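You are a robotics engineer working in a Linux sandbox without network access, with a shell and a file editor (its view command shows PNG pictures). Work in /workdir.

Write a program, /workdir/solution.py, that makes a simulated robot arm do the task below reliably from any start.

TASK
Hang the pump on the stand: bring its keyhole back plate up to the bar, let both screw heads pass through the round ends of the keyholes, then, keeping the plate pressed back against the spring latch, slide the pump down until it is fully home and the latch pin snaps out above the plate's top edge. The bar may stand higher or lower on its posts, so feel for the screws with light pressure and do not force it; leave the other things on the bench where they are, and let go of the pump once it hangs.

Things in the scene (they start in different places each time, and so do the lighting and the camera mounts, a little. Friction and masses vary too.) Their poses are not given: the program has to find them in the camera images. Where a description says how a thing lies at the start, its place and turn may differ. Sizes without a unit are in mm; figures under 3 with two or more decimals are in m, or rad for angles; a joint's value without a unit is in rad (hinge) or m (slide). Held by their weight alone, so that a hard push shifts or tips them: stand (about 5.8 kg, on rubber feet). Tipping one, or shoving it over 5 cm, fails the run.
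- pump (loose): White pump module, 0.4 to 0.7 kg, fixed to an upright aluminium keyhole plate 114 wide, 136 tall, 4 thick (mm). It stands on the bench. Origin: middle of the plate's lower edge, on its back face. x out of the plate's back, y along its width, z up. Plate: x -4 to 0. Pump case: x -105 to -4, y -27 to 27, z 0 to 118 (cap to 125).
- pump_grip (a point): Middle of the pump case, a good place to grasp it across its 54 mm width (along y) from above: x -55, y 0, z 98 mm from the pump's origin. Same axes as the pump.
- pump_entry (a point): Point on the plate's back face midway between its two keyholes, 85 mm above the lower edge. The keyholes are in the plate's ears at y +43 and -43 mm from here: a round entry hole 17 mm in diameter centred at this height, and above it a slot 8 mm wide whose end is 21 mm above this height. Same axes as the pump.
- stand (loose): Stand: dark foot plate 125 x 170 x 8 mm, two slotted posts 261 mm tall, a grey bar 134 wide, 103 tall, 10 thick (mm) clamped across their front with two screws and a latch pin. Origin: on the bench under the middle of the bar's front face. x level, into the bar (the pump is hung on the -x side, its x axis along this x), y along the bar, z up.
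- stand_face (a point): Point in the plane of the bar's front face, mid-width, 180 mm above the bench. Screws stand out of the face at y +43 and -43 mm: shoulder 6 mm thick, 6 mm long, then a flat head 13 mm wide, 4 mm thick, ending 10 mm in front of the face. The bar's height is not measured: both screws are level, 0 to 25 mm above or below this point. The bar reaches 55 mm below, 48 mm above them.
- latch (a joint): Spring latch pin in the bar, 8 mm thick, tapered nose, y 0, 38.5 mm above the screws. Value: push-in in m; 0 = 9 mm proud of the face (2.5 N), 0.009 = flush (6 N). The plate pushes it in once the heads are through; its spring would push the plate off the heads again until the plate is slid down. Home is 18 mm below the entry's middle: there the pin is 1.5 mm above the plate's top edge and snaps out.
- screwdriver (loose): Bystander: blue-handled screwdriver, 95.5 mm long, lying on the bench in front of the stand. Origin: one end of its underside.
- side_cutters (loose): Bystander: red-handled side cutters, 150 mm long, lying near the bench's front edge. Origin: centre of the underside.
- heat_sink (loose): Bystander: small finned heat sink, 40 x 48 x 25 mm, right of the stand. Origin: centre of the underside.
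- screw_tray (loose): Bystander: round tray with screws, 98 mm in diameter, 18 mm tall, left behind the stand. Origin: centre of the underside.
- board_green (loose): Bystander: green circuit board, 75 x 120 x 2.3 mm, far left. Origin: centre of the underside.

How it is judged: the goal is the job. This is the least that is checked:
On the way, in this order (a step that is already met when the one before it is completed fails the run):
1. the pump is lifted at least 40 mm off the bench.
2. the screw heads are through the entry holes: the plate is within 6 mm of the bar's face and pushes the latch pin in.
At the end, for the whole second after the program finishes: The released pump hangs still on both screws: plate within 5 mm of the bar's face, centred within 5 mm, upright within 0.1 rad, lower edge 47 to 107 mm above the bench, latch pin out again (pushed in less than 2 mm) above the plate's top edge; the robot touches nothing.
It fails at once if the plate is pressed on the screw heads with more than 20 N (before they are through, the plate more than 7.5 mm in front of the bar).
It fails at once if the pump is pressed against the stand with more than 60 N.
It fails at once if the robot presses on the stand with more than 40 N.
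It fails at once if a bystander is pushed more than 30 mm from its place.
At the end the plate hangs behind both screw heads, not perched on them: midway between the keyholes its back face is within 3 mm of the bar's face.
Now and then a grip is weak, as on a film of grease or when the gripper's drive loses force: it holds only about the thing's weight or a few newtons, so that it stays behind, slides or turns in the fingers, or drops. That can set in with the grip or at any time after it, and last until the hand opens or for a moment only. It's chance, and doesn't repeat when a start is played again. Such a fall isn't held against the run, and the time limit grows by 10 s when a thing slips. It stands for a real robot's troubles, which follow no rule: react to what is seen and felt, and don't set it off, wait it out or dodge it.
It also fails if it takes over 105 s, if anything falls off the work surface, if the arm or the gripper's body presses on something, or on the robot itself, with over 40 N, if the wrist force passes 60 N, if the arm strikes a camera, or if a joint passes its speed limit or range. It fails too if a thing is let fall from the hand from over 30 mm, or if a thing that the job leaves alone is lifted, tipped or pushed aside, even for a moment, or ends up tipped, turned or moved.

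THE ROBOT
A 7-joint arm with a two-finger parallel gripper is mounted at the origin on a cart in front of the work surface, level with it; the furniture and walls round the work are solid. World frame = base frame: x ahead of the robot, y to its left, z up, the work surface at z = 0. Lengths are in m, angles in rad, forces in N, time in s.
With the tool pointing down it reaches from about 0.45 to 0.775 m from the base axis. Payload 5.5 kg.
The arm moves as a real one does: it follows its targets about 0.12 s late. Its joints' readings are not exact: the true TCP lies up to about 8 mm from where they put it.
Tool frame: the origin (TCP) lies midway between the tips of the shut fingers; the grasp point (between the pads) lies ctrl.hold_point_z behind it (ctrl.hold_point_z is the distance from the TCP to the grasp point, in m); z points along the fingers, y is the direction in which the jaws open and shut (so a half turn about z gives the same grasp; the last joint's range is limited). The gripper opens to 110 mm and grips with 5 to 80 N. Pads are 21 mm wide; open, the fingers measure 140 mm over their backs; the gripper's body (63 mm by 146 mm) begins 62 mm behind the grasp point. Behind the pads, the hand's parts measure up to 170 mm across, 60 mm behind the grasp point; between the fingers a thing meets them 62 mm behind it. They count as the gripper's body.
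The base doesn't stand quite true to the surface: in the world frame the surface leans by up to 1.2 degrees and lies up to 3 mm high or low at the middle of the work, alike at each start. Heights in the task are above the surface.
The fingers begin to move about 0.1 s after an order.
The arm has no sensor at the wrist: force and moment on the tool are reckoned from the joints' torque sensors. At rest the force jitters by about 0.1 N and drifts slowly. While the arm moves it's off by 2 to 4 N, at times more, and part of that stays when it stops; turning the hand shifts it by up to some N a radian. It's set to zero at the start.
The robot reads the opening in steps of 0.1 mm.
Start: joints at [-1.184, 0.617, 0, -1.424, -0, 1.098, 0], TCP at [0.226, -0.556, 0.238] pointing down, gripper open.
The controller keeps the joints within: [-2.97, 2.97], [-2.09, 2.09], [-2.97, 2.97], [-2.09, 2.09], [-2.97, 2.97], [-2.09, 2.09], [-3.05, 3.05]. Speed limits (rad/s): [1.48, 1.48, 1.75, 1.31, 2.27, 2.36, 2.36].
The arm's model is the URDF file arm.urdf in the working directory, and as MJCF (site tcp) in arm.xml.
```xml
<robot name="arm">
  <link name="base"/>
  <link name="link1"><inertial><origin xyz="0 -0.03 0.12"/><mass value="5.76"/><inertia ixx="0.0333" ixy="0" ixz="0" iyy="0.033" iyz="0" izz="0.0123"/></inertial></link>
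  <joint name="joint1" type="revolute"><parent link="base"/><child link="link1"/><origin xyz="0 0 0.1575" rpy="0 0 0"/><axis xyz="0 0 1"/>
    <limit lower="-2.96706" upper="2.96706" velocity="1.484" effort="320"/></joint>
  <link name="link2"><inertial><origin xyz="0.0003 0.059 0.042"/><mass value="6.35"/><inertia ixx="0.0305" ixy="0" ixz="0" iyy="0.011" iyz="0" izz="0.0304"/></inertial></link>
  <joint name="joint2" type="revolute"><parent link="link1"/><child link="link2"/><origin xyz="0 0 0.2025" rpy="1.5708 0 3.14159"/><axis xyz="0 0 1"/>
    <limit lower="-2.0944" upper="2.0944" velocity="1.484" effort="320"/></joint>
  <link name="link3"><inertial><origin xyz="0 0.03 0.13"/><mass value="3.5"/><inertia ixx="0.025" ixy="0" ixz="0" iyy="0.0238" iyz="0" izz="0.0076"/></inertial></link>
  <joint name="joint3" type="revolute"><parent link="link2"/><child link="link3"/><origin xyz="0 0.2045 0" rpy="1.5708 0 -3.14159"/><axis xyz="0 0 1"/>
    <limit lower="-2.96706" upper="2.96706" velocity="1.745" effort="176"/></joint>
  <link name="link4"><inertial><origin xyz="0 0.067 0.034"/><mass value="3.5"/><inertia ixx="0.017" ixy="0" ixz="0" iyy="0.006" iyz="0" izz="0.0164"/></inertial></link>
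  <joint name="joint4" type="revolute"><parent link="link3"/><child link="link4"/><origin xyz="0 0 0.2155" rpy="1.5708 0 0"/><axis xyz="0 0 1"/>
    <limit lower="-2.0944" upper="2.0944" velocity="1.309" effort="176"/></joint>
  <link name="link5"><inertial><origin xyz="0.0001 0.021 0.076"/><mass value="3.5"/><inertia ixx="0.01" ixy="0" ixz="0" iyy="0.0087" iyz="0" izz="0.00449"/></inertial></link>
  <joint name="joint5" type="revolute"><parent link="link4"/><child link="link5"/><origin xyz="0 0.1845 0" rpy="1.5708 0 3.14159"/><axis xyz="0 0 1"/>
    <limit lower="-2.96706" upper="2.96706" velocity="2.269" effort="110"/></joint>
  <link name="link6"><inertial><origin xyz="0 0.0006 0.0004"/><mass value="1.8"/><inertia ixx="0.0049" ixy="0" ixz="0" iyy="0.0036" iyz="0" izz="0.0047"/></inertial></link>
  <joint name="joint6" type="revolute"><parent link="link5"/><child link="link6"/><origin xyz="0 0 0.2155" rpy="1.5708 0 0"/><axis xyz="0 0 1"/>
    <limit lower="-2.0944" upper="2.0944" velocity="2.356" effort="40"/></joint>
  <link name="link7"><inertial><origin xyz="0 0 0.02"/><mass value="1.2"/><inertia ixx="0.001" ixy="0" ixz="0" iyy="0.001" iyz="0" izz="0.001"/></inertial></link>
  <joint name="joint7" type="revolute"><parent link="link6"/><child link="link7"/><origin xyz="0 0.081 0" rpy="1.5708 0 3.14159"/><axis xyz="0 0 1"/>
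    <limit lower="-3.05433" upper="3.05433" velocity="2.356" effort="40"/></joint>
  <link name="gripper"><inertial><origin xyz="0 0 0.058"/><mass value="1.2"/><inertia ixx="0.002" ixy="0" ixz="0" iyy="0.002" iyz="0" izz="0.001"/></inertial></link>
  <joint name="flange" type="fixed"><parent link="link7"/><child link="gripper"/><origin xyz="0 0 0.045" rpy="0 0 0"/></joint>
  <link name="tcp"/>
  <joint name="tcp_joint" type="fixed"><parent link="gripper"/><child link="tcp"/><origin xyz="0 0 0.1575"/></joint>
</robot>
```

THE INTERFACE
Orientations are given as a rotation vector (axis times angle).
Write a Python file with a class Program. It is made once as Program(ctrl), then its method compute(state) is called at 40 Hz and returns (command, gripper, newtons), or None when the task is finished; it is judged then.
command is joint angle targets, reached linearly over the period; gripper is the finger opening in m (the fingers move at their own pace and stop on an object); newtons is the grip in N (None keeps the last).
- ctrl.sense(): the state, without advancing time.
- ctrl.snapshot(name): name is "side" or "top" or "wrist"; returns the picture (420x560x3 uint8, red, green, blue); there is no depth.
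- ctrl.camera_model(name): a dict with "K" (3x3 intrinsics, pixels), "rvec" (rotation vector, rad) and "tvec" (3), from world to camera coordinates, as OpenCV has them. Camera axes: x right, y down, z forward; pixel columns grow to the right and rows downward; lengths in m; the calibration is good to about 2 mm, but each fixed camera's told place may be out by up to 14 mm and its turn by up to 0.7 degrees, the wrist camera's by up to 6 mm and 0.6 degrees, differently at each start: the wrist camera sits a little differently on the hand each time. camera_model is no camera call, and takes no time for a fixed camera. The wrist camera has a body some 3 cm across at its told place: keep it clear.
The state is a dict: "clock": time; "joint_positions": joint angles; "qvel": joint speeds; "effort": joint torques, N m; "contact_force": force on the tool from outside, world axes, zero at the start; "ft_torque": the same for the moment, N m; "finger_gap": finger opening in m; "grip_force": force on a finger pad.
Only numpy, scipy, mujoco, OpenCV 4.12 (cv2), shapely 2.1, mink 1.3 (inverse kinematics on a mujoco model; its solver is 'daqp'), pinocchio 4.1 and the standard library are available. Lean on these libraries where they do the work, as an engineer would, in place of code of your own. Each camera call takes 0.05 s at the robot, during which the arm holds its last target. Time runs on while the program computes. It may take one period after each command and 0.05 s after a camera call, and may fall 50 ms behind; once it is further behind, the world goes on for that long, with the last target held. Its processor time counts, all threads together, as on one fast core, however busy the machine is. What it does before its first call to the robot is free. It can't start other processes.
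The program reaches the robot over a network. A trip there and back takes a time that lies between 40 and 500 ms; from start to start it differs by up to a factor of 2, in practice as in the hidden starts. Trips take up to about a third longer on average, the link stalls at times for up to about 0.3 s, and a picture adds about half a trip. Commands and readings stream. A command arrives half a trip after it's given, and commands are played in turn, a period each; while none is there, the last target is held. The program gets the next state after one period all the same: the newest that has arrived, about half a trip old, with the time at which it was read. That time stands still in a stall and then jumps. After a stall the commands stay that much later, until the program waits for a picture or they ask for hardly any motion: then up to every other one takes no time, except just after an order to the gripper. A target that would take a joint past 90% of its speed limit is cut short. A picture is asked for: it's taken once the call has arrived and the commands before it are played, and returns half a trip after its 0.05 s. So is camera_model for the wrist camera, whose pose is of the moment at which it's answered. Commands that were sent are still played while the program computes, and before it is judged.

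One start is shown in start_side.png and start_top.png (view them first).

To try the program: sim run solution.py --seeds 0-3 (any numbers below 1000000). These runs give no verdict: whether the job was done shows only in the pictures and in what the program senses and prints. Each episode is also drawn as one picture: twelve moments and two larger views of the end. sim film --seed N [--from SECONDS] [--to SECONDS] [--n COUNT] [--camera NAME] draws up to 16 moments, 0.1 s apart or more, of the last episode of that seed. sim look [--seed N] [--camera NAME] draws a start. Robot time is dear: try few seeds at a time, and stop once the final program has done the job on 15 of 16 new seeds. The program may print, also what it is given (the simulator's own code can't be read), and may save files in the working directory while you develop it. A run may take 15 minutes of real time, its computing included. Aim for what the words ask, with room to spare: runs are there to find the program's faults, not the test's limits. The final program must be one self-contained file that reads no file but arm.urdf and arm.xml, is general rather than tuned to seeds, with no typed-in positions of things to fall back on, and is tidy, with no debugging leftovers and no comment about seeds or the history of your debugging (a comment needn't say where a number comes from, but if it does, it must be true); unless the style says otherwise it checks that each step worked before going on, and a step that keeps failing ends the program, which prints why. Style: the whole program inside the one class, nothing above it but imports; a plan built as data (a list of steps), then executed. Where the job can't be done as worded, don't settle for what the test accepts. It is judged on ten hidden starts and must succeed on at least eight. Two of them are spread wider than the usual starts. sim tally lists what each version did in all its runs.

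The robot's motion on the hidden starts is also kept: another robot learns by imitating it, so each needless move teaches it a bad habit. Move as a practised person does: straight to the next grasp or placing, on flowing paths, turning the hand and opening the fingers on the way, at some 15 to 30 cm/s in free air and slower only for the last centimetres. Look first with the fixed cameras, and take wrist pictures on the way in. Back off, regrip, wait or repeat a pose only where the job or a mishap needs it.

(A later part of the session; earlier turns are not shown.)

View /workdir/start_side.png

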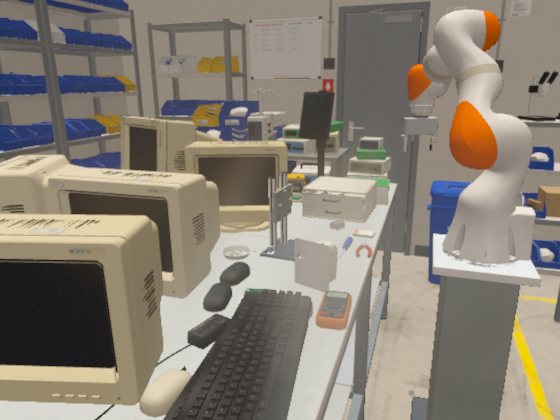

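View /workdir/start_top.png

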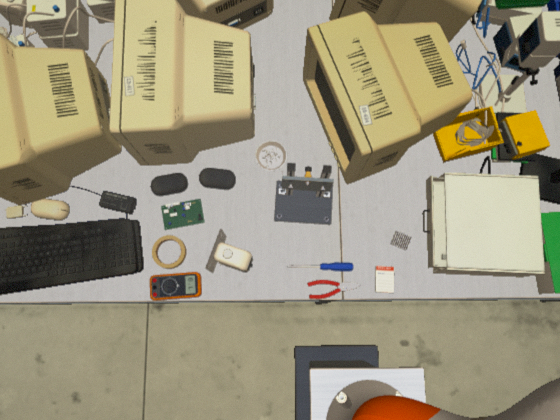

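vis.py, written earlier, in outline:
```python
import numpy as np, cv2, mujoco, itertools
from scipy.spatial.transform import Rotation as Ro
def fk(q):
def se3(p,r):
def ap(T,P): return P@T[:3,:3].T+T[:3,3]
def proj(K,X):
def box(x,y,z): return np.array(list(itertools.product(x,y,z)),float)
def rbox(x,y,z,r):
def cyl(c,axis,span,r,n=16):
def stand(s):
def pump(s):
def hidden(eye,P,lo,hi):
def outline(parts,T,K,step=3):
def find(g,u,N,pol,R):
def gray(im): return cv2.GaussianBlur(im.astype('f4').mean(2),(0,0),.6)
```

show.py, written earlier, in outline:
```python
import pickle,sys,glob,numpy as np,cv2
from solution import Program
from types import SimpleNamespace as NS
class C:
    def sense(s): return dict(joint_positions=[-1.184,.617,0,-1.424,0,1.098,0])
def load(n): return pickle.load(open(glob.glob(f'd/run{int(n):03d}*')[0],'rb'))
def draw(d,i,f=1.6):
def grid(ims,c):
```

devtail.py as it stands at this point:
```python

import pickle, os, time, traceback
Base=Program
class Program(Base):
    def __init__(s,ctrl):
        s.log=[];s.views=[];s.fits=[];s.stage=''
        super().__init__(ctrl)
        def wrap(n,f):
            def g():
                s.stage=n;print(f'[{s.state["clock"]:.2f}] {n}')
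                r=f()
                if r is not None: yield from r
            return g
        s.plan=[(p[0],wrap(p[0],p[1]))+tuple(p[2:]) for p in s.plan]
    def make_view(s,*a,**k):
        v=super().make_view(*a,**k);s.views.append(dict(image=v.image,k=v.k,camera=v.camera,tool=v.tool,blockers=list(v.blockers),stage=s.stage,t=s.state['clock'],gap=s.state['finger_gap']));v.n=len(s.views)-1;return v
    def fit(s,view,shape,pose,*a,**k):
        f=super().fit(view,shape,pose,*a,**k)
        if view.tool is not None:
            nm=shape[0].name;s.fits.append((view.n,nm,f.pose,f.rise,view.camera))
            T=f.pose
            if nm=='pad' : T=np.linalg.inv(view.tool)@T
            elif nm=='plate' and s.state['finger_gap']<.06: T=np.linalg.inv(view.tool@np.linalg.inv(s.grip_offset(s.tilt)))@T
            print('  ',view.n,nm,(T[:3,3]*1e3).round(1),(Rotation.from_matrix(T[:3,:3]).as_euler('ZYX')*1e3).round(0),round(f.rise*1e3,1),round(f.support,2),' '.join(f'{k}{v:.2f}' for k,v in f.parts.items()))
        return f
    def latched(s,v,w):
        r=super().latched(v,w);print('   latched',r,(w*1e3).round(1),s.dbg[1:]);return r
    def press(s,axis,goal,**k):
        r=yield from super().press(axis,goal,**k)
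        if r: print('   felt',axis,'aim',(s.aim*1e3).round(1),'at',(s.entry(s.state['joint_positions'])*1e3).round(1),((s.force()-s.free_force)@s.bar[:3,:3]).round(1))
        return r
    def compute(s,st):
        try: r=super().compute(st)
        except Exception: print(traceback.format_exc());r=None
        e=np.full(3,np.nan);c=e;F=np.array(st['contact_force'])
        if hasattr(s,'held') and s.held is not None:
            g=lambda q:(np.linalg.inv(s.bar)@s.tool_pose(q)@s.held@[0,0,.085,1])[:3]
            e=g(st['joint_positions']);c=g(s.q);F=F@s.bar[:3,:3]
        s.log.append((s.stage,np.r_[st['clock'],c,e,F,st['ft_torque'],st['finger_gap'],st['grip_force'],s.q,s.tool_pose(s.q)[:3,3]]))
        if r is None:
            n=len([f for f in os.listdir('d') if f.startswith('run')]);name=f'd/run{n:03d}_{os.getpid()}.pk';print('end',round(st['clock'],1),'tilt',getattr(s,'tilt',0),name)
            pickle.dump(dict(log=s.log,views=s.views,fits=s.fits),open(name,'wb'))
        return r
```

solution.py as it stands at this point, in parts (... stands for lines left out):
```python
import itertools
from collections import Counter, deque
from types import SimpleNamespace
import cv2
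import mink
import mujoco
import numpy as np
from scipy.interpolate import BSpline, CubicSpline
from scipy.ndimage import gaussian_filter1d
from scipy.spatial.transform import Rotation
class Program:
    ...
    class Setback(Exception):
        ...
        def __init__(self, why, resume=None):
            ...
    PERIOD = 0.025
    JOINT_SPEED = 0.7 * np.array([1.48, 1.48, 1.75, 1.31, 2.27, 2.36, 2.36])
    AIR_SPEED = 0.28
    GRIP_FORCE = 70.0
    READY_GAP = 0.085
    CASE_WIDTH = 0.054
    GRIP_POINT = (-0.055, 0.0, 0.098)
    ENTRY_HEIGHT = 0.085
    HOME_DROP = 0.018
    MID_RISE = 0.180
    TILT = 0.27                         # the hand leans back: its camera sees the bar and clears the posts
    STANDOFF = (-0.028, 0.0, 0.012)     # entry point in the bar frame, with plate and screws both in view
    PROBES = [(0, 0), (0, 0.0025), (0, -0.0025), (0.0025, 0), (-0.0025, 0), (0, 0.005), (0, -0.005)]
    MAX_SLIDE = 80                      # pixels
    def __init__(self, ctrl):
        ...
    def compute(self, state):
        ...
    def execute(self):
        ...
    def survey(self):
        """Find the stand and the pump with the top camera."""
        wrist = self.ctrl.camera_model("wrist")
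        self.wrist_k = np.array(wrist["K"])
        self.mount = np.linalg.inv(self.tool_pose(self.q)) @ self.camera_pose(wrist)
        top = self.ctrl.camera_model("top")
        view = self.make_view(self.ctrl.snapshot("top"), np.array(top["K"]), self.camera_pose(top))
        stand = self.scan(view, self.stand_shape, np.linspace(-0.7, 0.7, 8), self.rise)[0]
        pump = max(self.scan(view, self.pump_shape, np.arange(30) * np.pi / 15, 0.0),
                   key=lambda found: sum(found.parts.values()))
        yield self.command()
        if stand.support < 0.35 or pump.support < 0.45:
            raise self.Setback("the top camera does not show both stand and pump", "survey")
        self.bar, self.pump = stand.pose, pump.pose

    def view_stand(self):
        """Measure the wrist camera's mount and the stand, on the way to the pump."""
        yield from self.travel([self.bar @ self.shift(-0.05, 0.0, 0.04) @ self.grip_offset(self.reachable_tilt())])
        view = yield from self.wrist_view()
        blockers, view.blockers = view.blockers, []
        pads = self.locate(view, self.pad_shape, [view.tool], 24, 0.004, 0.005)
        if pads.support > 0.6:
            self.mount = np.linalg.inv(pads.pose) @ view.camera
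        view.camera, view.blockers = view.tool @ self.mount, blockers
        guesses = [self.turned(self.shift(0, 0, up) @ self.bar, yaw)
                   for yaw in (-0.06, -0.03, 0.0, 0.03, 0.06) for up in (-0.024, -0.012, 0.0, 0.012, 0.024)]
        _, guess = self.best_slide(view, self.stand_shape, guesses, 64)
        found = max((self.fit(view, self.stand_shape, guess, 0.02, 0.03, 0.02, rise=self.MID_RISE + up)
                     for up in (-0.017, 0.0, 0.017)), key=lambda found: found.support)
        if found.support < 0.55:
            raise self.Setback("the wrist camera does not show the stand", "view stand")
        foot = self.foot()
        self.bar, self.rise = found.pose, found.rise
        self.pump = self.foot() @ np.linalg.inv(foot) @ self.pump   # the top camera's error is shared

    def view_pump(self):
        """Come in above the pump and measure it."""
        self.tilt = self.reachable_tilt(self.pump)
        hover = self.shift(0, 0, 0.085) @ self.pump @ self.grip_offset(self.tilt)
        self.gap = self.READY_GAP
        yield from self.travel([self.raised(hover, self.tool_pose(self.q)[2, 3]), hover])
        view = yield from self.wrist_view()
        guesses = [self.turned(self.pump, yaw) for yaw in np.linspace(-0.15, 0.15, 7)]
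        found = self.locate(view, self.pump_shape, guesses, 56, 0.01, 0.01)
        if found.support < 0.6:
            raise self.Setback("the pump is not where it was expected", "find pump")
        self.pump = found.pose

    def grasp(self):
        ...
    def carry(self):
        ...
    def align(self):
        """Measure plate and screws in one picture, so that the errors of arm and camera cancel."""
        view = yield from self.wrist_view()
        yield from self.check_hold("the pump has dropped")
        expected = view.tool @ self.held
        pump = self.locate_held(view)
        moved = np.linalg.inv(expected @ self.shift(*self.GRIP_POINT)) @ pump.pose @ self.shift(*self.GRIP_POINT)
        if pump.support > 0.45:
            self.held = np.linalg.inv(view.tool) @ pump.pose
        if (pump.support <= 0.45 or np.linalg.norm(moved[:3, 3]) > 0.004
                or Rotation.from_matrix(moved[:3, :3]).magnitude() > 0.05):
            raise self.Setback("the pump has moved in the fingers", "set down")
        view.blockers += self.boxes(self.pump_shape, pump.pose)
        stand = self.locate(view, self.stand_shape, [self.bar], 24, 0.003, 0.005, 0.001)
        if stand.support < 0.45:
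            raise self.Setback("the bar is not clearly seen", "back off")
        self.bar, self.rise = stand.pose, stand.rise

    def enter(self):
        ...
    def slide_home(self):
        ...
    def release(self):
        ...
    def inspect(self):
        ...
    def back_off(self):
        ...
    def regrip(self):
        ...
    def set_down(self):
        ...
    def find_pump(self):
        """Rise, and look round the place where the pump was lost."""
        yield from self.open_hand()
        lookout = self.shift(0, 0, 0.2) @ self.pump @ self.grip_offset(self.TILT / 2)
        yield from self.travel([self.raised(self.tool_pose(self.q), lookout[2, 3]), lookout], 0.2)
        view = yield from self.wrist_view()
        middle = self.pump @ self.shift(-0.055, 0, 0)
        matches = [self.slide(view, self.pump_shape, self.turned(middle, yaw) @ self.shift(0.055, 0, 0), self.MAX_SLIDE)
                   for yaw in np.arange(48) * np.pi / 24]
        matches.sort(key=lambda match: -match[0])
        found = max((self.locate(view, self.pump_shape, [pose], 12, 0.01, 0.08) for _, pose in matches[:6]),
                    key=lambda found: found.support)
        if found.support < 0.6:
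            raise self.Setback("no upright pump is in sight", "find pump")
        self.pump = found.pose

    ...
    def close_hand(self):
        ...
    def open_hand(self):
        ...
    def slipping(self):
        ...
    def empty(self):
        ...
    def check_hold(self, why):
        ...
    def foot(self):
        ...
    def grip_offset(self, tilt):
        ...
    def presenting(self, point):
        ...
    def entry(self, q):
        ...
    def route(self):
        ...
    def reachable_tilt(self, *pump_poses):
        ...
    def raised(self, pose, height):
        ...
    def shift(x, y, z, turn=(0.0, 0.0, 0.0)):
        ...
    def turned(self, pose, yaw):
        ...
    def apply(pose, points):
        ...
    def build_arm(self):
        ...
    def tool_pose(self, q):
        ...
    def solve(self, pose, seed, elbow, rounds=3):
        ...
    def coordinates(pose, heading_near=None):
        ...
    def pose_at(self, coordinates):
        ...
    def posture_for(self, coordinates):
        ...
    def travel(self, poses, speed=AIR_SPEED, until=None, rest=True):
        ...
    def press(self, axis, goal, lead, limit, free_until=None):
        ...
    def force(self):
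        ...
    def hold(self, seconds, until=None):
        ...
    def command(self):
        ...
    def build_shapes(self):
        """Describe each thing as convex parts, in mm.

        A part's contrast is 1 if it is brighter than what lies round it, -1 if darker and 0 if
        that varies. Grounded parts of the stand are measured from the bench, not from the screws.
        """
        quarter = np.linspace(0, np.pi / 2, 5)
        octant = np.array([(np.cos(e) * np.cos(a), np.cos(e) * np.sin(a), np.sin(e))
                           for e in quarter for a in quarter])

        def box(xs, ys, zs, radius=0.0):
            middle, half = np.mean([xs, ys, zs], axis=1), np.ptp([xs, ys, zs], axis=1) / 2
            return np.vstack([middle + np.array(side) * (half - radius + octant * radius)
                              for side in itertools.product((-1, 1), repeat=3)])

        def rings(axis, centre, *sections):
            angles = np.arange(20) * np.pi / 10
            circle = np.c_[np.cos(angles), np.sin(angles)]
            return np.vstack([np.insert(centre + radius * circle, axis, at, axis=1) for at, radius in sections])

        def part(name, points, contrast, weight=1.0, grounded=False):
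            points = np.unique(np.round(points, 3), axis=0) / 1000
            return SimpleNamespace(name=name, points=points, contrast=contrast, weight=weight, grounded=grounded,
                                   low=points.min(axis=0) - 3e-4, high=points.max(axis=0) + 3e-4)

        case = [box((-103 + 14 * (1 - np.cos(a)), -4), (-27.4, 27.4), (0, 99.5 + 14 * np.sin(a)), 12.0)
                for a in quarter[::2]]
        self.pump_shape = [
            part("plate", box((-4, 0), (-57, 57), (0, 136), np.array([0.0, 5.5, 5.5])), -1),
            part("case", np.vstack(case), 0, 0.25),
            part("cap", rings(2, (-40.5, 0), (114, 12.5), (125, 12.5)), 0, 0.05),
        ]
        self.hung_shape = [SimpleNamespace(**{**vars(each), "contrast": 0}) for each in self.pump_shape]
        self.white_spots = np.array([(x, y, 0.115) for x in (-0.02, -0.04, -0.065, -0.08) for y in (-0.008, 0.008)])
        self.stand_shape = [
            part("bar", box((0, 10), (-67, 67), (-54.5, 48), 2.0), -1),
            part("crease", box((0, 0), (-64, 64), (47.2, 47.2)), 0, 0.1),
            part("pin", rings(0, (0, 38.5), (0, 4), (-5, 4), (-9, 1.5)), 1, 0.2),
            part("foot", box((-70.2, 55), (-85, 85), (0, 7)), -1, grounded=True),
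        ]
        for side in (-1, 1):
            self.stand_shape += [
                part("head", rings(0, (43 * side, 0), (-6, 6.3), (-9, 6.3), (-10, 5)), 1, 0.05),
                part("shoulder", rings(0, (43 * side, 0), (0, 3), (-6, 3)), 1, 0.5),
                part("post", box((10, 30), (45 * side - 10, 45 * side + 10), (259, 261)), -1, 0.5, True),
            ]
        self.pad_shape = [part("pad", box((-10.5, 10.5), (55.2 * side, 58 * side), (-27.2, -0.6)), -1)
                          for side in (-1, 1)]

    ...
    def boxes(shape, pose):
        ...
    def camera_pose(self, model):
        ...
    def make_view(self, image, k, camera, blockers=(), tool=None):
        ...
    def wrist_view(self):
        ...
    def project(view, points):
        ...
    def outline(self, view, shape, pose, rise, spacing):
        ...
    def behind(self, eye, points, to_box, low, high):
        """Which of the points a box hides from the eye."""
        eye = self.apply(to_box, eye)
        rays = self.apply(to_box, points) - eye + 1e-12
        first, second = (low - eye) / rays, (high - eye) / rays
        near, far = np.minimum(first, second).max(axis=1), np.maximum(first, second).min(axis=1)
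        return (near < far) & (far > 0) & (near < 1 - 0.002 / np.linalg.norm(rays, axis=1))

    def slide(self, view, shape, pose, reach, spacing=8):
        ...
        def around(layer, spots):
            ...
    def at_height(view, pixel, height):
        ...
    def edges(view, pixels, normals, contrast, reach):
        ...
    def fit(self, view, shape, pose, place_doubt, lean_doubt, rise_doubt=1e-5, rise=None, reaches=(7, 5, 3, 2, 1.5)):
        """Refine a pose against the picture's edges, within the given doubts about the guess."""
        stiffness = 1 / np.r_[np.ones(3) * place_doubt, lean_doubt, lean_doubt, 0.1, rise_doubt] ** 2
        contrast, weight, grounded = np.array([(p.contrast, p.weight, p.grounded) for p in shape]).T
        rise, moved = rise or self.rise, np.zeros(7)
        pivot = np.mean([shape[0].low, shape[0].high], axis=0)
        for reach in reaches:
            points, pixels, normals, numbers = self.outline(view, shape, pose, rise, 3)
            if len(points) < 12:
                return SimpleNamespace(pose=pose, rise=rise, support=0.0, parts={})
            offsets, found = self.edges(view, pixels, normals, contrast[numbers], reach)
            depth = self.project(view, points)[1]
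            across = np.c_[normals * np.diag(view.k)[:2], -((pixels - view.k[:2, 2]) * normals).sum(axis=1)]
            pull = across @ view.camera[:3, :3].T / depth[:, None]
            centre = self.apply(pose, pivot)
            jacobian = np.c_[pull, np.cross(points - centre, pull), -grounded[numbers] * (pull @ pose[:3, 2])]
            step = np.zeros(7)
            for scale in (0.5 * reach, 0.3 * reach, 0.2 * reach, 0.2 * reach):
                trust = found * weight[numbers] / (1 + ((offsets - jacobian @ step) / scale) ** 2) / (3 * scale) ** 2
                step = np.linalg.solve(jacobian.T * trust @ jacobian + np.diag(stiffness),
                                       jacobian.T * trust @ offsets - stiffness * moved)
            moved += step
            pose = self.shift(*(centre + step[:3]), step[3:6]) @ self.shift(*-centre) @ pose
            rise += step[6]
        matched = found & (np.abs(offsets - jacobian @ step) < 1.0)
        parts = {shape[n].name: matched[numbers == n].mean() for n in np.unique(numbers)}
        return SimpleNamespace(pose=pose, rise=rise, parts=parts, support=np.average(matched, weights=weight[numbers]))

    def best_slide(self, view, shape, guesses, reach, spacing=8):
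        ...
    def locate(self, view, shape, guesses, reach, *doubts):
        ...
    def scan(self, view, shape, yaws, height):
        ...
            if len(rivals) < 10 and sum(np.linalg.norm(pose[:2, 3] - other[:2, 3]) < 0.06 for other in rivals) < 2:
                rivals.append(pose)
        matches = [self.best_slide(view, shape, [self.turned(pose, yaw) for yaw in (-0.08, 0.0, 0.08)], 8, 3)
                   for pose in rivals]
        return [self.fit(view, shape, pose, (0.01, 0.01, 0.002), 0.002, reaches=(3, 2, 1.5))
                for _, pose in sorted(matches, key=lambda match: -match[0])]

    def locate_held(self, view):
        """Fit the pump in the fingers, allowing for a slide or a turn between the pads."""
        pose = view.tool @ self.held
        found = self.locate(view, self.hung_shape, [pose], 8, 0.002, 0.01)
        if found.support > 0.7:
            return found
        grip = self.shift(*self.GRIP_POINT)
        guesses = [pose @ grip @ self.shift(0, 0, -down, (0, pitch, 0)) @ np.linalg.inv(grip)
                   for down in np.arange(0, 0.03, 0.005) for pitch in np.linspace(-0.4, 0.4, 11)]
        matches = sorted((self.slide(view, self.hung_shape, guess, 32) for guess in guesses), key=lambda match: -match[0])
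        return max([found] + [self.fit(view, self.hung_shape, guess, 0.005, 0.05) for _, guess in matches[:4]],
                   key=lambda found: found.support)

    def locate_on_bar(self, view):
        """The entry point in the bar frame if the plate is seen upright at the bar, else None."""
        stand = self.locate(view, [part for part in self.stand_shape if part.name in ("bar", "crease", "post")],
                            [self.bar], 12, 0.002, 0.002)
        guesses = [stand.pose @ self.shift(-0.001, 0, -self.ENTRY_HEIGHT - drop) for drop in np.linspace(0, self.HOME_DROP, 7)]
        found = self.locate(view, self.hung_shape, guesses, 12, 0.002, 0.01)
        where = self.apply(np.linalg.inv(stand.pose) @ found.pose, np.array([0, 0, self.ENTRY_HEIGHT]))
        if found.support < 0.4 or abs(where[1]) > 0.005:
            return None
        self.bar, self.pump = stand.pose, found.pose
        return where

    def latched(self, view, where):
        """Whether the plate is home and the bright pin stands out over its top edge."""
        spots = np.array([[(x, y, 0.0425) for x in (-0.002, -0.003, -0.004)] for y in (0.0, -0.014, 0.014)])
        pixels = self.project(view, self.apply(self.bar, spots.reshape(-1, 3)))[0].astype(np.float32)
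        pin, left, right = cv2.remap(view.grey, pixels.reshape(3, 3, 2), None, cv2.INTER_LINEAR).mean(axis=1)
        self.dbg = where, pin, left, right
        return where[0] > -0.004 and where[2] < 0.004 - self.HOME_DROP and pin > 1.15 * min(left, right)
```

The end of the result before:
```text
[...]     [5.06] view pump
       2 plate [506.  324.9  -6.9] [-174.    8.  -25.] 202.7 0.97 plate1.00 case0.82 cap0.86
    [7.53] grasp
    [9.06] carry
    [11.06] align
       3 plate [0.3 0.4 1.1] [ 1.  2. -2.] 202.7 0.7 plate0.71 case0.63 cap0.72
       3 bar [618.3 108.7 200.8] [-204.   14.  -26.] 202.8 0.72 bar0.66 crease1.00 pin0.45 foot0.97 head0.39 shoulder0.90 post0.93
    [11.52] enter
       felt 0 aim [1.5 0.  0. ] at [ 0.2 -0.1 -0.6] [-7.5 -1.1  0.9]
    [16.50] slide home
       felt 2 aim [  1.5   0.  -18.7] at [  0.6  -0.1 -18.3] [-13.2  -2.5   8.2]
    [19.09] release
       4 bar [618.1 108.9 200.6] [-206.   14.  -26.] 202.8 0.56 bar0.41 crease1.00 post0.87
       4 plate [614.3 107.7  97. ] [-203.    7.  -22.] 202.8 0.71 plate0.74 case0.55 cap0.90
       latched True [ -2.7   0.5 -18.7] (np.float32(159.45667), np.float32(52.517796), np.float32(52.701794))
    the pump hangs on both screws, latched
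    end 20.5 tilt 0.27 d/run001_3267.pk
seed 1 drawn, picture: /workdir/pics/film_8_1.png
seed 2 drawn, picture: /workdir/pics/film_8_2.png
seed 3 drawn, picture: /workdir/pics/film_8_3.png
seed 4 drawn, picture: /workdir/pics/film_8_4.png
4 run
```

```bash
cd /workdir; python show.py 3 3 4; cp v.png v1.png; python show.py 2 3 4;  python -c "
import cv2,numpy as np
cv2.imwrite('v.png',np.vstack([cv2.imread('v1.png'),cv2.imread('v.png')]))"; python show.py 2 t 12 20 6
```

View /workdir/v.png

```text
enter  12.34  -28.8   -0.0   12.1 |  -29.0   -0.1   11.9 |   0.8   0.7  -5.0 |  0.19  0.75 -0.08 | 53.1 70
enter  12.49  -28.2   -0.0   11.2 |  -29.0   -0.1   11.9 |   0.9   0.6  -4.9 |  0.18  0.74 -0.07 | 53.1 70
enter  12.62  -25.9   -0.0    8.0 |  -29.0   -0.1   11.8 |   0.7   0.6  -4.8 |  0.18  0.74 -0.07 | 53.1 70
enter  12.78  -22.0    0.0    3.9 |  -28.2   -0.1   10.7 |   0.4   0.6  -4.5 |  0.19  0.74 -0.06 | 53.1 70
enter  12.94  -17.4    0.0    1.1 |  -25.8   -0.1    7.4 |   0.1  -0.1  -4.7 |  0.23  0.72 -0.04 | 53.1 70
enter  13.09  -14.2    0.0    0.1 |  -21.9   -0.1    3.6 |   0.2   0.2  -5.3 |  0.21  0.75 -0.03 | 53.1 70
enter  13.24  -13.5   -0.0    0.0 |  -17.5   -0.1    1.0 |  -0.3  -0.2  -5.3 |  0.21  0.69  0.03 | 53.1 70
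enter  13.39  -13.3   -0.0    0.0 |  -14.5   -0.1   -0.1 |  -0.0  -0.2  -4.9 |  0.21  0.66  0.03 | 53.1 70
enter  13.54  -12.4   -0.0    0.0 |  -13.8   -0.1   -0.2 |  -0.8  -0.3  -4.8 |  0.22  0.68  0.05 | 53.1 70
enter  13.68  -12.0   -0.0    0.0 |  -13.4   -0.1   -0.3 |  -0.4  -0.0  -4.9 |  0.20  0.71  0.01 | 53.1 70
enter  13.84  -11.3   -0.0    0.0 |  -12.6   -0.1   -0.2 |   0.0  -0.1  -5.3 |  0.18  0.72 -0.01 | 53.1 70
enter  13.99  -10.7   -0.0    0.0 |  -12.1   -0.1   -0.2 |  -0.2   0.0  -5.4 |  0.16  0.72  0.01 | 53.1 70
enter  14.14  -10.1   -0.0    0.0 |  -11.5   -0.1   -0.2 |   0.0   0.1  -5.3 |  0.17  0.72 -0.01 | 53.1 70
enter  14.29   -9.5   -0.0    0.0 |  -10.9   -0.1   -0.3 |  -0.0   0.1  -5.6 |  0.14  0.73 -0.00 | 53.1 70
enter  14.43   -8.9   -0.0    0.0 |  -10.3   -0.1   -0.2 |  -0.0   0.3  -5.6 |  0.16  0.72 -0.02 | 53.1 70
enter  14.59   -8.4   -0.0    0.0 |   -9.7   -0.1   -0.3 |   0.1   0.6  -5.3 |  0.16  0.72 -0.03 | 53.1 70
enter  14.74   -7.8   -0.0    0.0 |   -9.2   -0.1   -0.3 |  -0.7   0.6  -5.6 |  0.18  0.90 -0.04 | 53.1 70
enter  14.89   -7.3   -0.0    0.0 |   -8.7   -0.1   -0.4 |  -2.5   0.6  -5.6 |  0.24  1.14 -0.02 | 53.1 70
enter  15.04   -6.8   -0.0    0.0 |   -8.2   -0.1   -0.4 |  -2.9   0.8  -5.6 |  0.25  1.14  0.00 | 53.1 70
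enter  15.19   -6.3   -0.0    0.0 |   -7.7   -0.1   -0.4 |  -3.4   0.7  -5.5 |  0.26  1.15  0.02 | 53.1 70
enter  15.34   -5.2   -0.0    0.0 |   -7.2   -0.1   -0.4 |  -3.4   1.0  -5.5 |  0.26  1.19  0.01 | 53.1 70
enter  15.49   -4.0   -0.0    0.0 |   -6.7   -0.1   -0.4 |  -3.5   1.1  -4.9 |  0.31  1.22  0.01 | 53.1 70
enter  15.64   -3.1   -0.0    0.0 |   -5.6   -0.1   -0.4 |  -4.2   1.3  -5.1 |  0.34  1.28  0.04 | 53.1 70
enter  15.79   -1.9   -0.0    0.0 |   -4.5   -0.1   -0.4 |  -4.8   1.2  -5.1 |  0.34  1.32  0.07 | 53.1 70
enter  15.94   -1.0   -0.0    0.0 |   -3.5   -0.1   -0.4 |  -5.4   1.6  -4.8 |  0.36  1.38  0.07 | 53.1 70
enter  16.09   -1.0   -0.0    0.0 |   -2.4   -0.1   -0.4 |  -5.9   1.7  -4.4 |  0.42  1.42  0.08 | 53.1 70
enter  16.23   -0.5   -0.0    0.0 |   -1.7   -0.1   -0.5 |  -5.5   1.5  -4.5 |  0.43  1.45  0.06 | 53.1 70
enter  16.39   -0.2   -0.0    0.0 |   -1.5   -0.1   -0.5 |  -5.8   1.5  -4.6 |  0.42  1.46  0.06 | 53.1 70
enter  16.52    0.2   -0.0    0.0 |   -1.1   -0.1   -0.5 |  -5.6   1.6  -4.5 |  0.44  1.49  0.05 | 53.1 70
enter  16.68    0.5   -0.0    0.0 |   -0.7   -0.1   -0.5 |  -5.9   1.6  -4.6 |  0.43  1.50  0.05 | 53.1 70
enter  16.79    0.8   -0.0   -0.0 |   -0.5   -0.1   -0.5 |  -5.9   1.5  -4.6 |  0.44  1.52  0.06 | 53.1 70
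slide  16.99    1.1    0.0   -0.4 |   -0.1   -0.1   -0.5 |  -8.0   1.3  -3.6 |  0.51  1.90 -0.05 | 53.1 70
slide  17.13    1.1    0.0   -2.1 |   -0.0   -0.1   -0.6 |  -8.9   1.2  -3.6 |  0.54  2.08 -0.09 | 53.1 70
slide  17.29    1.1    0.0   -2.6 |    0.2   -0.2   -1.2 | -10.6   0.8  -3.1 |  0.52  2.44 -0.21 | 53.1 70
slide  17.44    1.1    0.0   -3.9 |    0.1   -0.2   -2.6 | -10.6   0.6  -3.7 |  0.49  2.44 -0.22 | 53.1 70
slide  17.58    1.1    0.0   -4.7 |    0.2   -0.2   -3.3 | -10.6   0.6  -3.5 |  0.50  2.48 -0.22 | 53.1 70
slide  17.74    1.1    0.0   -5.8 |    0.2   -0.2   -4.5 | -10.4   0.7  -3.5 |  0.50  2.47 -0.22 | 53.1 70
slide  17.88    1.1    0.0   -6.8 |    0.1   -0.2   -5.3 | -10.7   0.6  -3.5 |  0.50  2.47 -0.21 | 53.1 70
slide  18.04    1.1    0.0   -8.5 |    0.1   -0.2   -6.4 | -10.5   0.4  -3.4 |  0.53  2.47 -0.24 | 53.1 70
slide  18.18    1.1    0.0  -10.0 |    0.2   -0.2   -7.4 | -10.7   0.8  -2.7 |  0.53  2.49 -0.24 | 53.1 70
slide  18.34    1.1    0.0  -11.6 |    0.1   -0.2   -9.3 | -10.6   1.2  -2.8 |  0.53  2.47 -0.23 | 53.1 70
slide  18.48    1.1    0.0  -13.2 |    0.1   -0.2  -10.8 | -11.1   1.1  -2.5 |  0.55  2.46 -0.21 | 53.1 70
slide  18.62    1.1    0.0  -14.8 |    0.1   -0.2  -12.3 | -11.0   1.2  -3.0 |  0.52  2.44 -0.20 | 53.1 70
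slide  18.78    1.1    0.0  -16.0 |    0.1   -0.3  -14.1 |  -7.7   1.4  -8.2 |  0.47  2.19 -0.16 | 53.1 70
slide  18.93    1.1    0.0  -16.1 |    0.2   -0.2  -15.6 |  -8.7   1.5  -4.8 |  0.47  2.27 -0.26 | 53.1 70
slide  18.97    1.1    0.0  -16.6 |    0.2   -0.3  -15.9 |  -9.5   1.7  -4.6 |  0.48  2.29 -0.24 | 53.1 70
slide  19.23    1.1    0.0  -17.2 |    0.2   -0.2  -16.6 | -10.1   1.5  -3.3 |  0.45  2.32 -0.23 | 53.1 70
slide  19.39    1.1    0.0  -17.5 |    0.2   -0.2  -17.0 |  -9.9   1.6  -3.3 |  0.47  2.32 -0.25 | 53.1 70
slide  19.52    1.1    0.0  -18.1 |    0.2   -0.2  -17.6 | -10.1   1.6  -3.0 |  0.42  2.32 -0.24 | 53.1 70
releas 19.68    1.1    0.0  -18.4 |    0.2   -0.2  -18.1 | -14.2   0.8   6.1 |  0.20  2.59 -0.28 | 53.1 70
releas 19.84    1.1    0.0  -18.4 |    0.2   -0.2  -18.5 | -19.1   0.1  15.1 |  0.13  2.98 -0.34 | 53.1 70
releas 19.98    1.1   -0.0  -18.4 |    1.0    0.0  -18.4 |  -0.4   1.8   0.1 |  0.03  0.37  0.03 | 70.2 0
```

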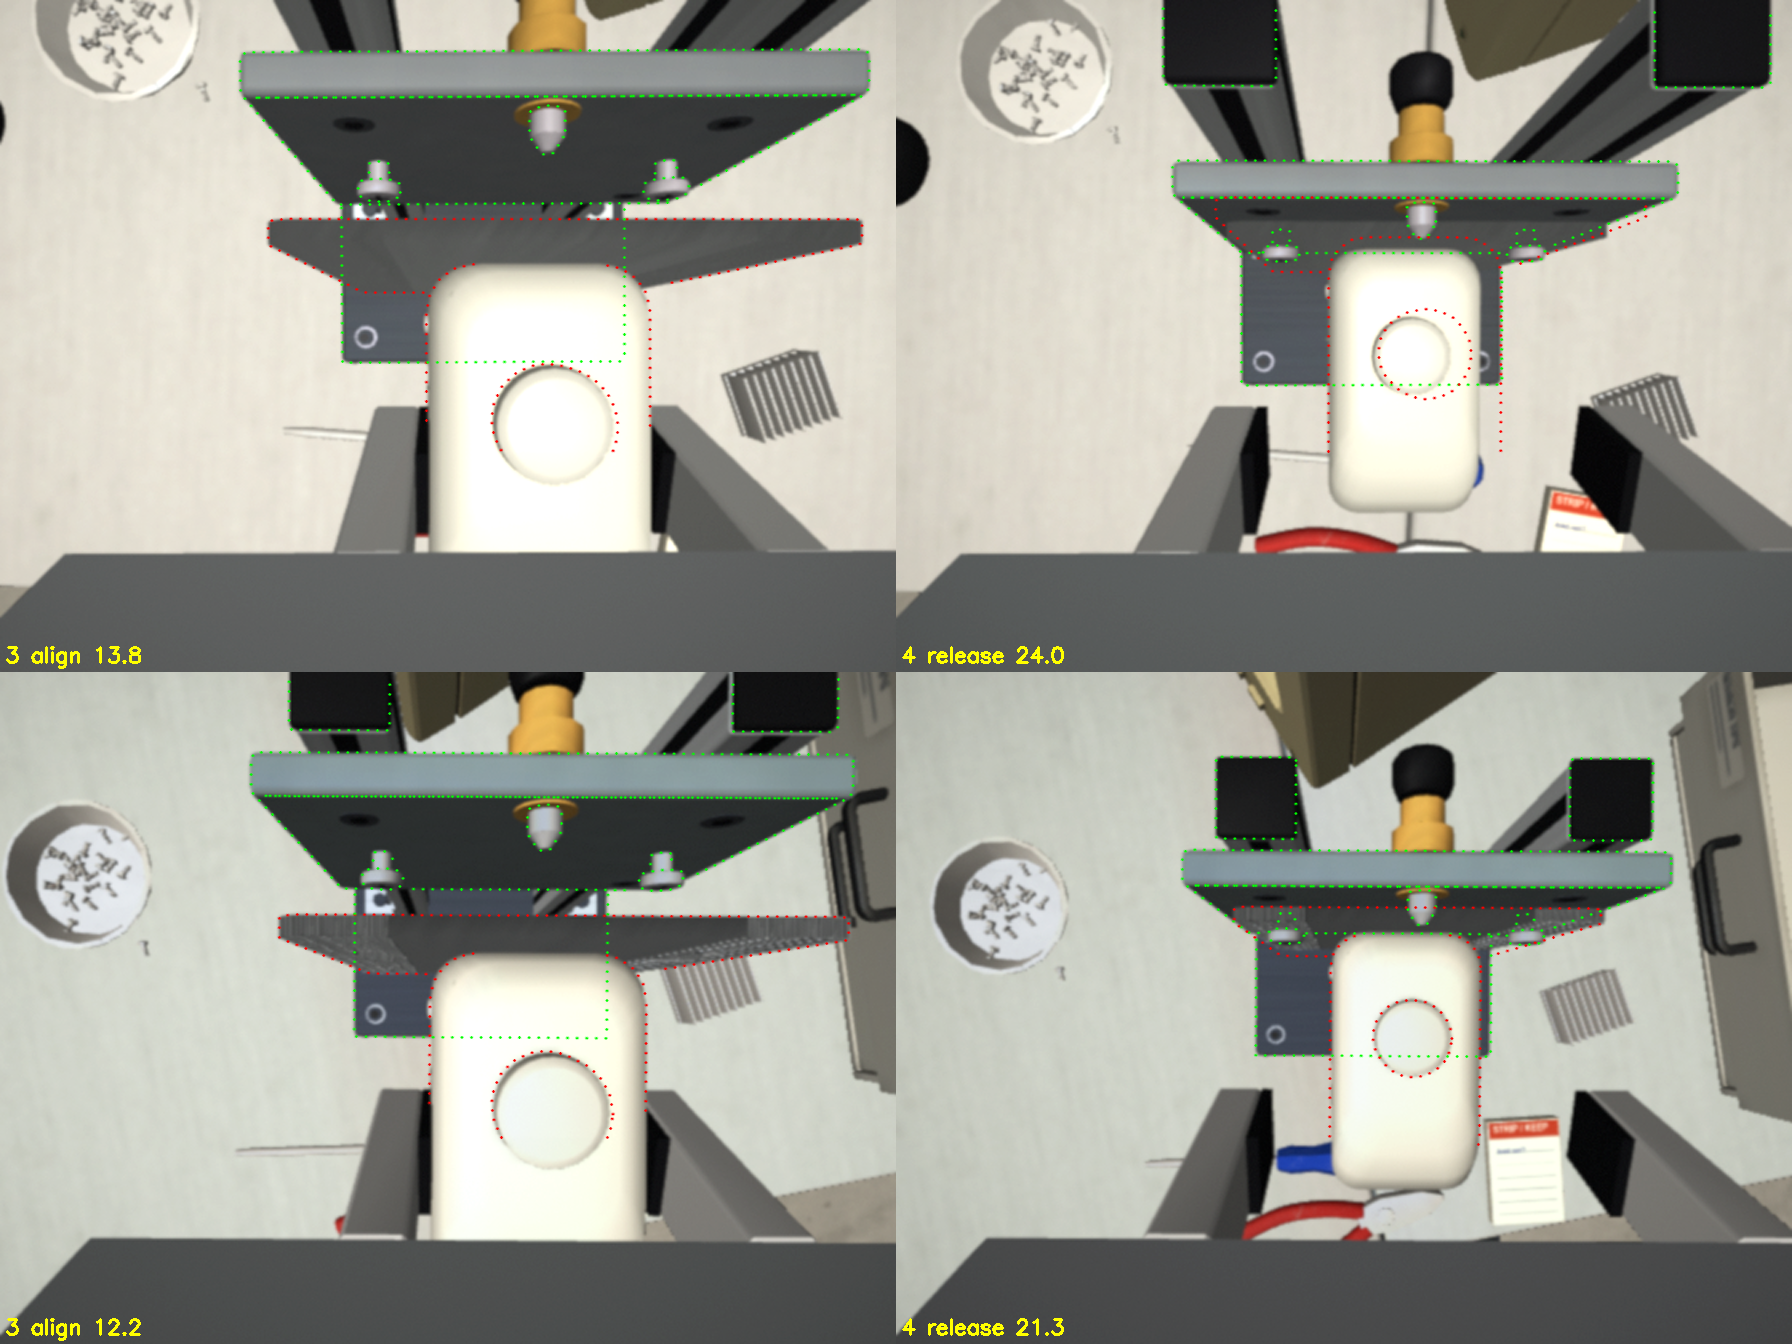

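```bash
cd /workdir; export OMP_NUM_THREADS=1 OPENBLAS_NUM_THREADS=1; cat > ba2.py <<'E'
from vis import *;import pickle,glob
from scipy.optimize import least_squares
V=[]
for r in range(4):
    d=pickle.load(open(glob.glob(f'd/run00{r}*')[0],'rb'))
    for n,nm,T,_,cam in d['fits']:
        if nm=='plate' and n in(2,3): V.append((gray(d['views'][n]['image']),np.linalg.inv(cam)@T))
S=dict(S0,pr=5.5,cr=12,cf=26,cw=27.4,cl=103,cz=113.5,capx=-40.5,capr=12.5,capz=123)
free='cr cf cw cl cz capx capr capz'.split()
def parts(x):
    s=dict(S);s.update({k:S[k]+v for k,v in zip(free,x)});p=pump(s);p[2]=('cap',cyl((s['capx'],0),2,(s['capz']-.5,s['capz']),s['capr'],24)/1000,0);return p,s
x=np.zeros(len(free))
for R in(4,3,2,2):
    p,s=parts(x);obs=[]
    for g,T in V:
        O=outline(p,T,KW);O=O[(O[:,7]<335)&(O[:,0]>0)];dd,st=find(g,O[:,6:8],O[:,4:6],O[:,8],R);ok=st>3
        off=np.cumsum([0]+[len(q[1]) for q in p])[O[:,0].astype(int)]
        obs.append(((off+O[:,1]).astype(int)[ok],(off+O[:,2]).astype(int)[ok],O[ok,3:4],O[ok,4:6],(O[:,6:8]+O[:,4:6]*dd[:,None])[ok],O[ok,0]))
    def res(x,split=False):
        W=np.vstack([q[1] for q in parts(x)[0]]);r=[((u-proj(KW,ap(T,W[i]*(1-t)+W[j]*t)))*N).sum(1) for (g,T),(i,j,t,N,u,_) in zip(V,obs)]
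        return r if split else np.r_[np.concatenate(r),x/10]
    x=least_squares(res,x,loss='cauchy',f_scale=.5).x
    print({k:round(float(parts(x)[1][k]),1) for k in free})
for r,o in zip(res(x,True),obs): print([(round(float(np.median(r[o[5]==k])),2),round(float(np.median(abs(r[o[5]==k]))),2)) for k in(1,2)])
E
python ba2.py
```

```text
{'cr': 12.7, 'cf': 24.1, 'cw': 27.1, 'cl': 102.0, 'cz': 115.2, 'capx': -40.6, 'capr': 12.3, 'capz': 123.6}
{'cr': 12.9, 'cf': 23.0, 'cw': 27.1, 'cl': 101.6, 'cz': 115.4, 'capx': -40.7, 'capr': 12.3, 'capz': 123.4}
{'cr': 12.8, 'cf': 23.1, 'cw': 27.1, 'cl': 101.7, 'cz': 115.3, 'capx': -40.7, 'capr': 12.3, 'capz': 123.5}
{'cr': 12.8, 'cf': 23.1, 'cw': 27.1, 'cl': 101.7, 'cz': 115.3, 'capx': -40.7, 'capr': 12.3, 'capz': 123.4}
[(0.06, 0.28), (0.34, 0.56)]
[(-0.15, 0.41), (-0.17, 0.42)]
[(0.36, 0.43), (0.54, 0.65)]
[(-0.43, 0.51), (0.15, 0.29)]
[(0.2, 0.24), (0.57, 0.82)]
[(0.03, 0.43), (-0.07, 0.41)]
[(0.09, 0.16), (0.48, 0.78)]
[(0.05, 0.4), (-0.12, 0.32)]
```

```bash
cd /workdir; export OMP_NUM_THREADS=1 OPENBLAS_NUM_THREADS=1; python - <<'E'
s=open('solution.py').read()
def rep(a,b):
    global s
    assert a in s,a
    s=s.replace(a,b)
rep('''box((-103 + 14 * (1 - np.cos(a)), -4), (-27.4, 27.4), (0, 99.5 + 14 * np.sin(a)), 12.0)''','''box((-91.4 - 10.3 * np.cos(a), -4), (-27.1, 27.1), (0, 105 + 10.3 * np.sin(a)), 12.8)''')
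rep("(-40.5, 0), (114, 12.5), (125, 12.5))","(-40.7, 0), (123, 12.3), (123.5, 12.3))")
rep('''        self.hung_shape = [SimpleNamespace(**{**vars(each), "contrast": 0}) for each in self.pump_shape]
''','''        self.case_shape = [SimpleNamespace(**{**vars(each), "weight": 1.0}) for each in self.pump_shape[1:]]
''')
rep("1 - 0.002 / np","1 - 0.004 / np")
rep("support=0.0, parts={})","support=0.0, agreement=0.0, parts={})")
rep('''        return SimpleNamespace(pose=pose, rise=rise, parts=parts, support=np.average(matched, weights=weight[numbers]))''',
'''        return SimpleNamespace(pose=pose, rise=rise, parts=parts, support=np.average(matched, weights=weight[numbers]),
                               agreement=sum(parts.values()) / len(shape))''')
rep("key=lambda found: sum(found.parts.values()))","key=lambda found: found.agreement)")
rep("pump.support < 0.45:","pump.agreement < 0.5:")
rep('''        if found.support < 0.6:
            raise self.Setback("the pump is not where''','''        if found.agreement < 0.6:
            raise self.Setback("the pump is not where''')
rep('''                    key=lambda found: found.support)
        if found.support < 0.6:''','''                    key=lambda found: found.agreement)
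        if found.agreement < 0.65:''')
a=s.index("    def locate_held(");b=s.index("    def latched(")
s=s[:a]+'''    def locate_held(self, view):
        """Fit the pump in the fingers, allowing for a slide or a turn between the pads."""
        pose = view.tool @ self.held
        found = self.locate(view, self.pump_shape, [pose], 8, 0.002, 0.01)
        if found.agreement > 0.6:
            return found
        grip = self.shift(*self.GRIP_POINT)
        guesses = [pose @ grip @ self.shift(0, 0, -down, (0, pitch, 0)) @ np.linalg.inv(grip)
                   for down in np.arange(0, 0.03, 0.005) for pitch in np.linspace(-0.4, 0.4, 11)]
        matches = sorted((self.slide(view, self.pump_shape, guess, 32) for guess in guesses), key=lambda match: -match[0])
        return max([found] + [self.fit(view, self.pump_shape, guess, 0.005, 0.05) for _, guess in matches[:4]],
                   key=lambda found: found.agreement)

    def locate_on_bar(self, view):
        """The entry point in the bar frame if the pump is seen upright at the bar, else None.

        The plate hardly shows against the bar, so only the white case is fitted.
        """
        stand = self.locate(view, [part for part in self.stand_shape if part.name in ("bar", "crease", "post")],
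                            [self.bar], 8, 0.002, 0.002)
        guesses = [stand.pose @ self.shift(-0.001, 0, -self.ENTRY_HEIGHT - drop) for drop in np.linspace(0, self.HOME_DROP, 4)]
        found = max((self.locate(view, self.case_shape, [guess], 10, 0.003, 0.002) for guess in guesses),
                    key=lambda found: found.agreement)
        where = self.apply(np.linalg.inv(stand.pose) @ found.pose, np.array([0, 0, self.ENTRY_HEIGHT]))
        if found.agreement < 0.45 or abs(where[1]) > 0.005:
            return None
        self.bar, self.pump = stand.pose, found.pose
        return where

'''+s[b:]
rep('''        if pump.support > 0.45:
''','''        if pump.agreement > 0.45:
''')
rep("pump.support <= 0.45","pump.agreement <= 0.45")
open('solution.py','w').write(s)
s=open('devtail.py').read()
s=s.replace("round(f.support,2),","round(f.support,2),round(f.agreement,2),")
open('devtail.py','w').write(s)
E
cat > t4.py <<'E'
from show import *
from scipy.spatial.transform import Rotation as Ro
fit0=P.fit
def fit(v,sh,*a,**k):
    f=fit0(v,sh,*a,**k)
    if sh[0].name!='bar': print('     ',((np.linalg.inv(P.bar)@f.pose@[0,0,.085,1])[:3]*1e3).round(1),{k:round(float(x),2) for k,x in f.parts.items()})
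    return f
P.fit=fit
for r,n0,ns in((0,4,(5,6,7)),(1,3,(4,)),(2,3,(4,)),(3,3,(4,5))):
    d=load(r);b=[f for f in d['fits'] if f[0]==n0 and f[1]=='bar'][0];pl=[f for f in d['fits'] if f[0]==n0 and f[1]=='plate'][0]
    v=d['views'][n0];V=P.make_view(v['image'],v['k'],b[4],v['blockers'],v['tool']);P.held=np.linalg.inv(v['tool'])@pl[2];P.bar=b[2];print('held');P.locate_held(V)
    for n in ns:
        P.bar,P.rise=b[2],b[3];v=d['views'][n];V=P.make_view(v['image'],v['k'],v['camera'],v['blockers'],v['tool'])
        w=P.locate_on_bar(V);print(r,n,w,w is not None and (P.latched(V,w),P.dbg[1:]))
E
python t4.py
```

```text
held
      [-28.6  -0.2  10.6] {'plate': 0.73, 'case': 0.9, 'cap': 0.94}
      [ 0.3 -0.4 -1.7] {'case': 0.87, 'cap': 0.94}
      [ 0.3 -0.4 -2. ] {'case': 0.92, 'cap': 0.94}
      [ 0.9 -0.1 -6.9] {'case': 0.85, 'cap': 0.62}
      [ 0.9 -0.1 -8.3] {'case': 0.76, 'cap': 0.67}
0 5 [-0.00062074 -0.00081826 -0.00310316] (np.False_, (np.float32(67.38852), np.float32(68.301506), np.float32(68.18365)))
      [-2.2 -0.3  0.7] {'case': 0.51, 'cap': 0.26}
      [-1.4 -0.4 -9. ] {'case': 0.55, 'cap': 0.39}
      [ -0.4  -0.2 -17.7] {'case': 0.89, 'cap': 0.94}
      [ -0.4  -0.2 -17.9] {'case': 0.88, 'cap': 0.96}
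0 6 [-0.00083907 -0.00086317 -0.01896778] (np.True_, (np.float32(144.94339), np.float32(56.83317), np.float32(58.54248)))
      [-5.   0.3 -3.1] {'case': 0.59, 'cap': 0.31}
      [-4.3  0.2 -8.2] {'case': 0.79, 'cap': 0.23}
      [ -3.1   0.2 -17.7] {'case': 0.91, 'cap': 0.82}
      [ -2.9   0.1 -19.1] {'case': 0.95, 'cap': 0.66}
0 7 [-0.00258364 -0.00015292 -0.01861881] (np.True_, (np.float32(144.68568), np.float32(43.67751), np.float32(43.515156)))
held
      [-27.8   1.2  11.5] {'plate': 0.67, 'case': 0.75, 'cap': 0.91}
      [-4.4  0.2 -7.3] {'case': 0.6, 'cap': 0.21}
      [-4.1 -0.7 -9.1] {'case': 0.75, 'cap': 0.25}
      [ -2.8  -0.5 -17.6] {'case': 0.67, 'cap': 0.92}
      [ -2.4  -0.4 -19.7] {'case': 0.75, 'cap': 0.76}
1 4 [-0.00249625 -0.00067976 -0.01742772] (np.True_, (np.float32(159.45667), np.float32(52.517796), np.float32(52.701794)))
held
      [-29.   -0.   11.9] {'plate': 0.85, 'case': 0.89, 'cap': 0.92}
      [-4.9  5.2 -0.9] {'case': 0.57, 'cap': 0.15}
      [-3.9 -0.3 -8.8] {'case': 0.76, 'cap': 0.23}
      [ -2.8   1.6 -18.2] {'case': 0.53, 'cap': 0.92}
      [ -2.2  -0.3 -20.9] {'case': 0.91, 'cap': 0.61}
2 4 [-0.00196983 -0.00063294 -0.02093572] (np.True_, (np.float32(144.22134), np.float32(33.44793), np.float32(33.801056)))
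held
      [-29.4   0.9  11.5] {'plate': 0.74, 'case': 0.93, 'cap': 0.94}
      [-5.4 -1.  -0.2] {'case': 0.7, 'cap': 0.19}
      [-5.3 -1.3 -1. ] {'case': 0.69, 'cap': 0.16}
      [ -2.7   1.1 -17.3] {'case': 0.66, 'cap': 0.78}
      [ -2.1  -0.2 -21.6] {'case': 0.96, 'cap': 0.7}
3 4 [-0.00173647 -0.00068403 -0.02184903] (np.True_, (np.float32(164.49791), np.float32(42.56123), np.float32(41.98161)))
      [-4.1 -0.5 -1.2] {'case': 0.43, 'cap': 0.35}
      [ -3.5   0.7 -10. ] {'case': 0.48, 'cap': 0.51}
      [ -3.    0.9 -17.1] {'case': 0.78, 'cap': 0.72}
      [ -3.1   0.4 -18.9] {'case': 0.77, 'cap': 0.75}
3 5 [-0.00259252 -0.00039885 -0.01924998] (np.True_, (np.float32(166.67499), np.float32(44.66034), np.float32(45.03722)))
```

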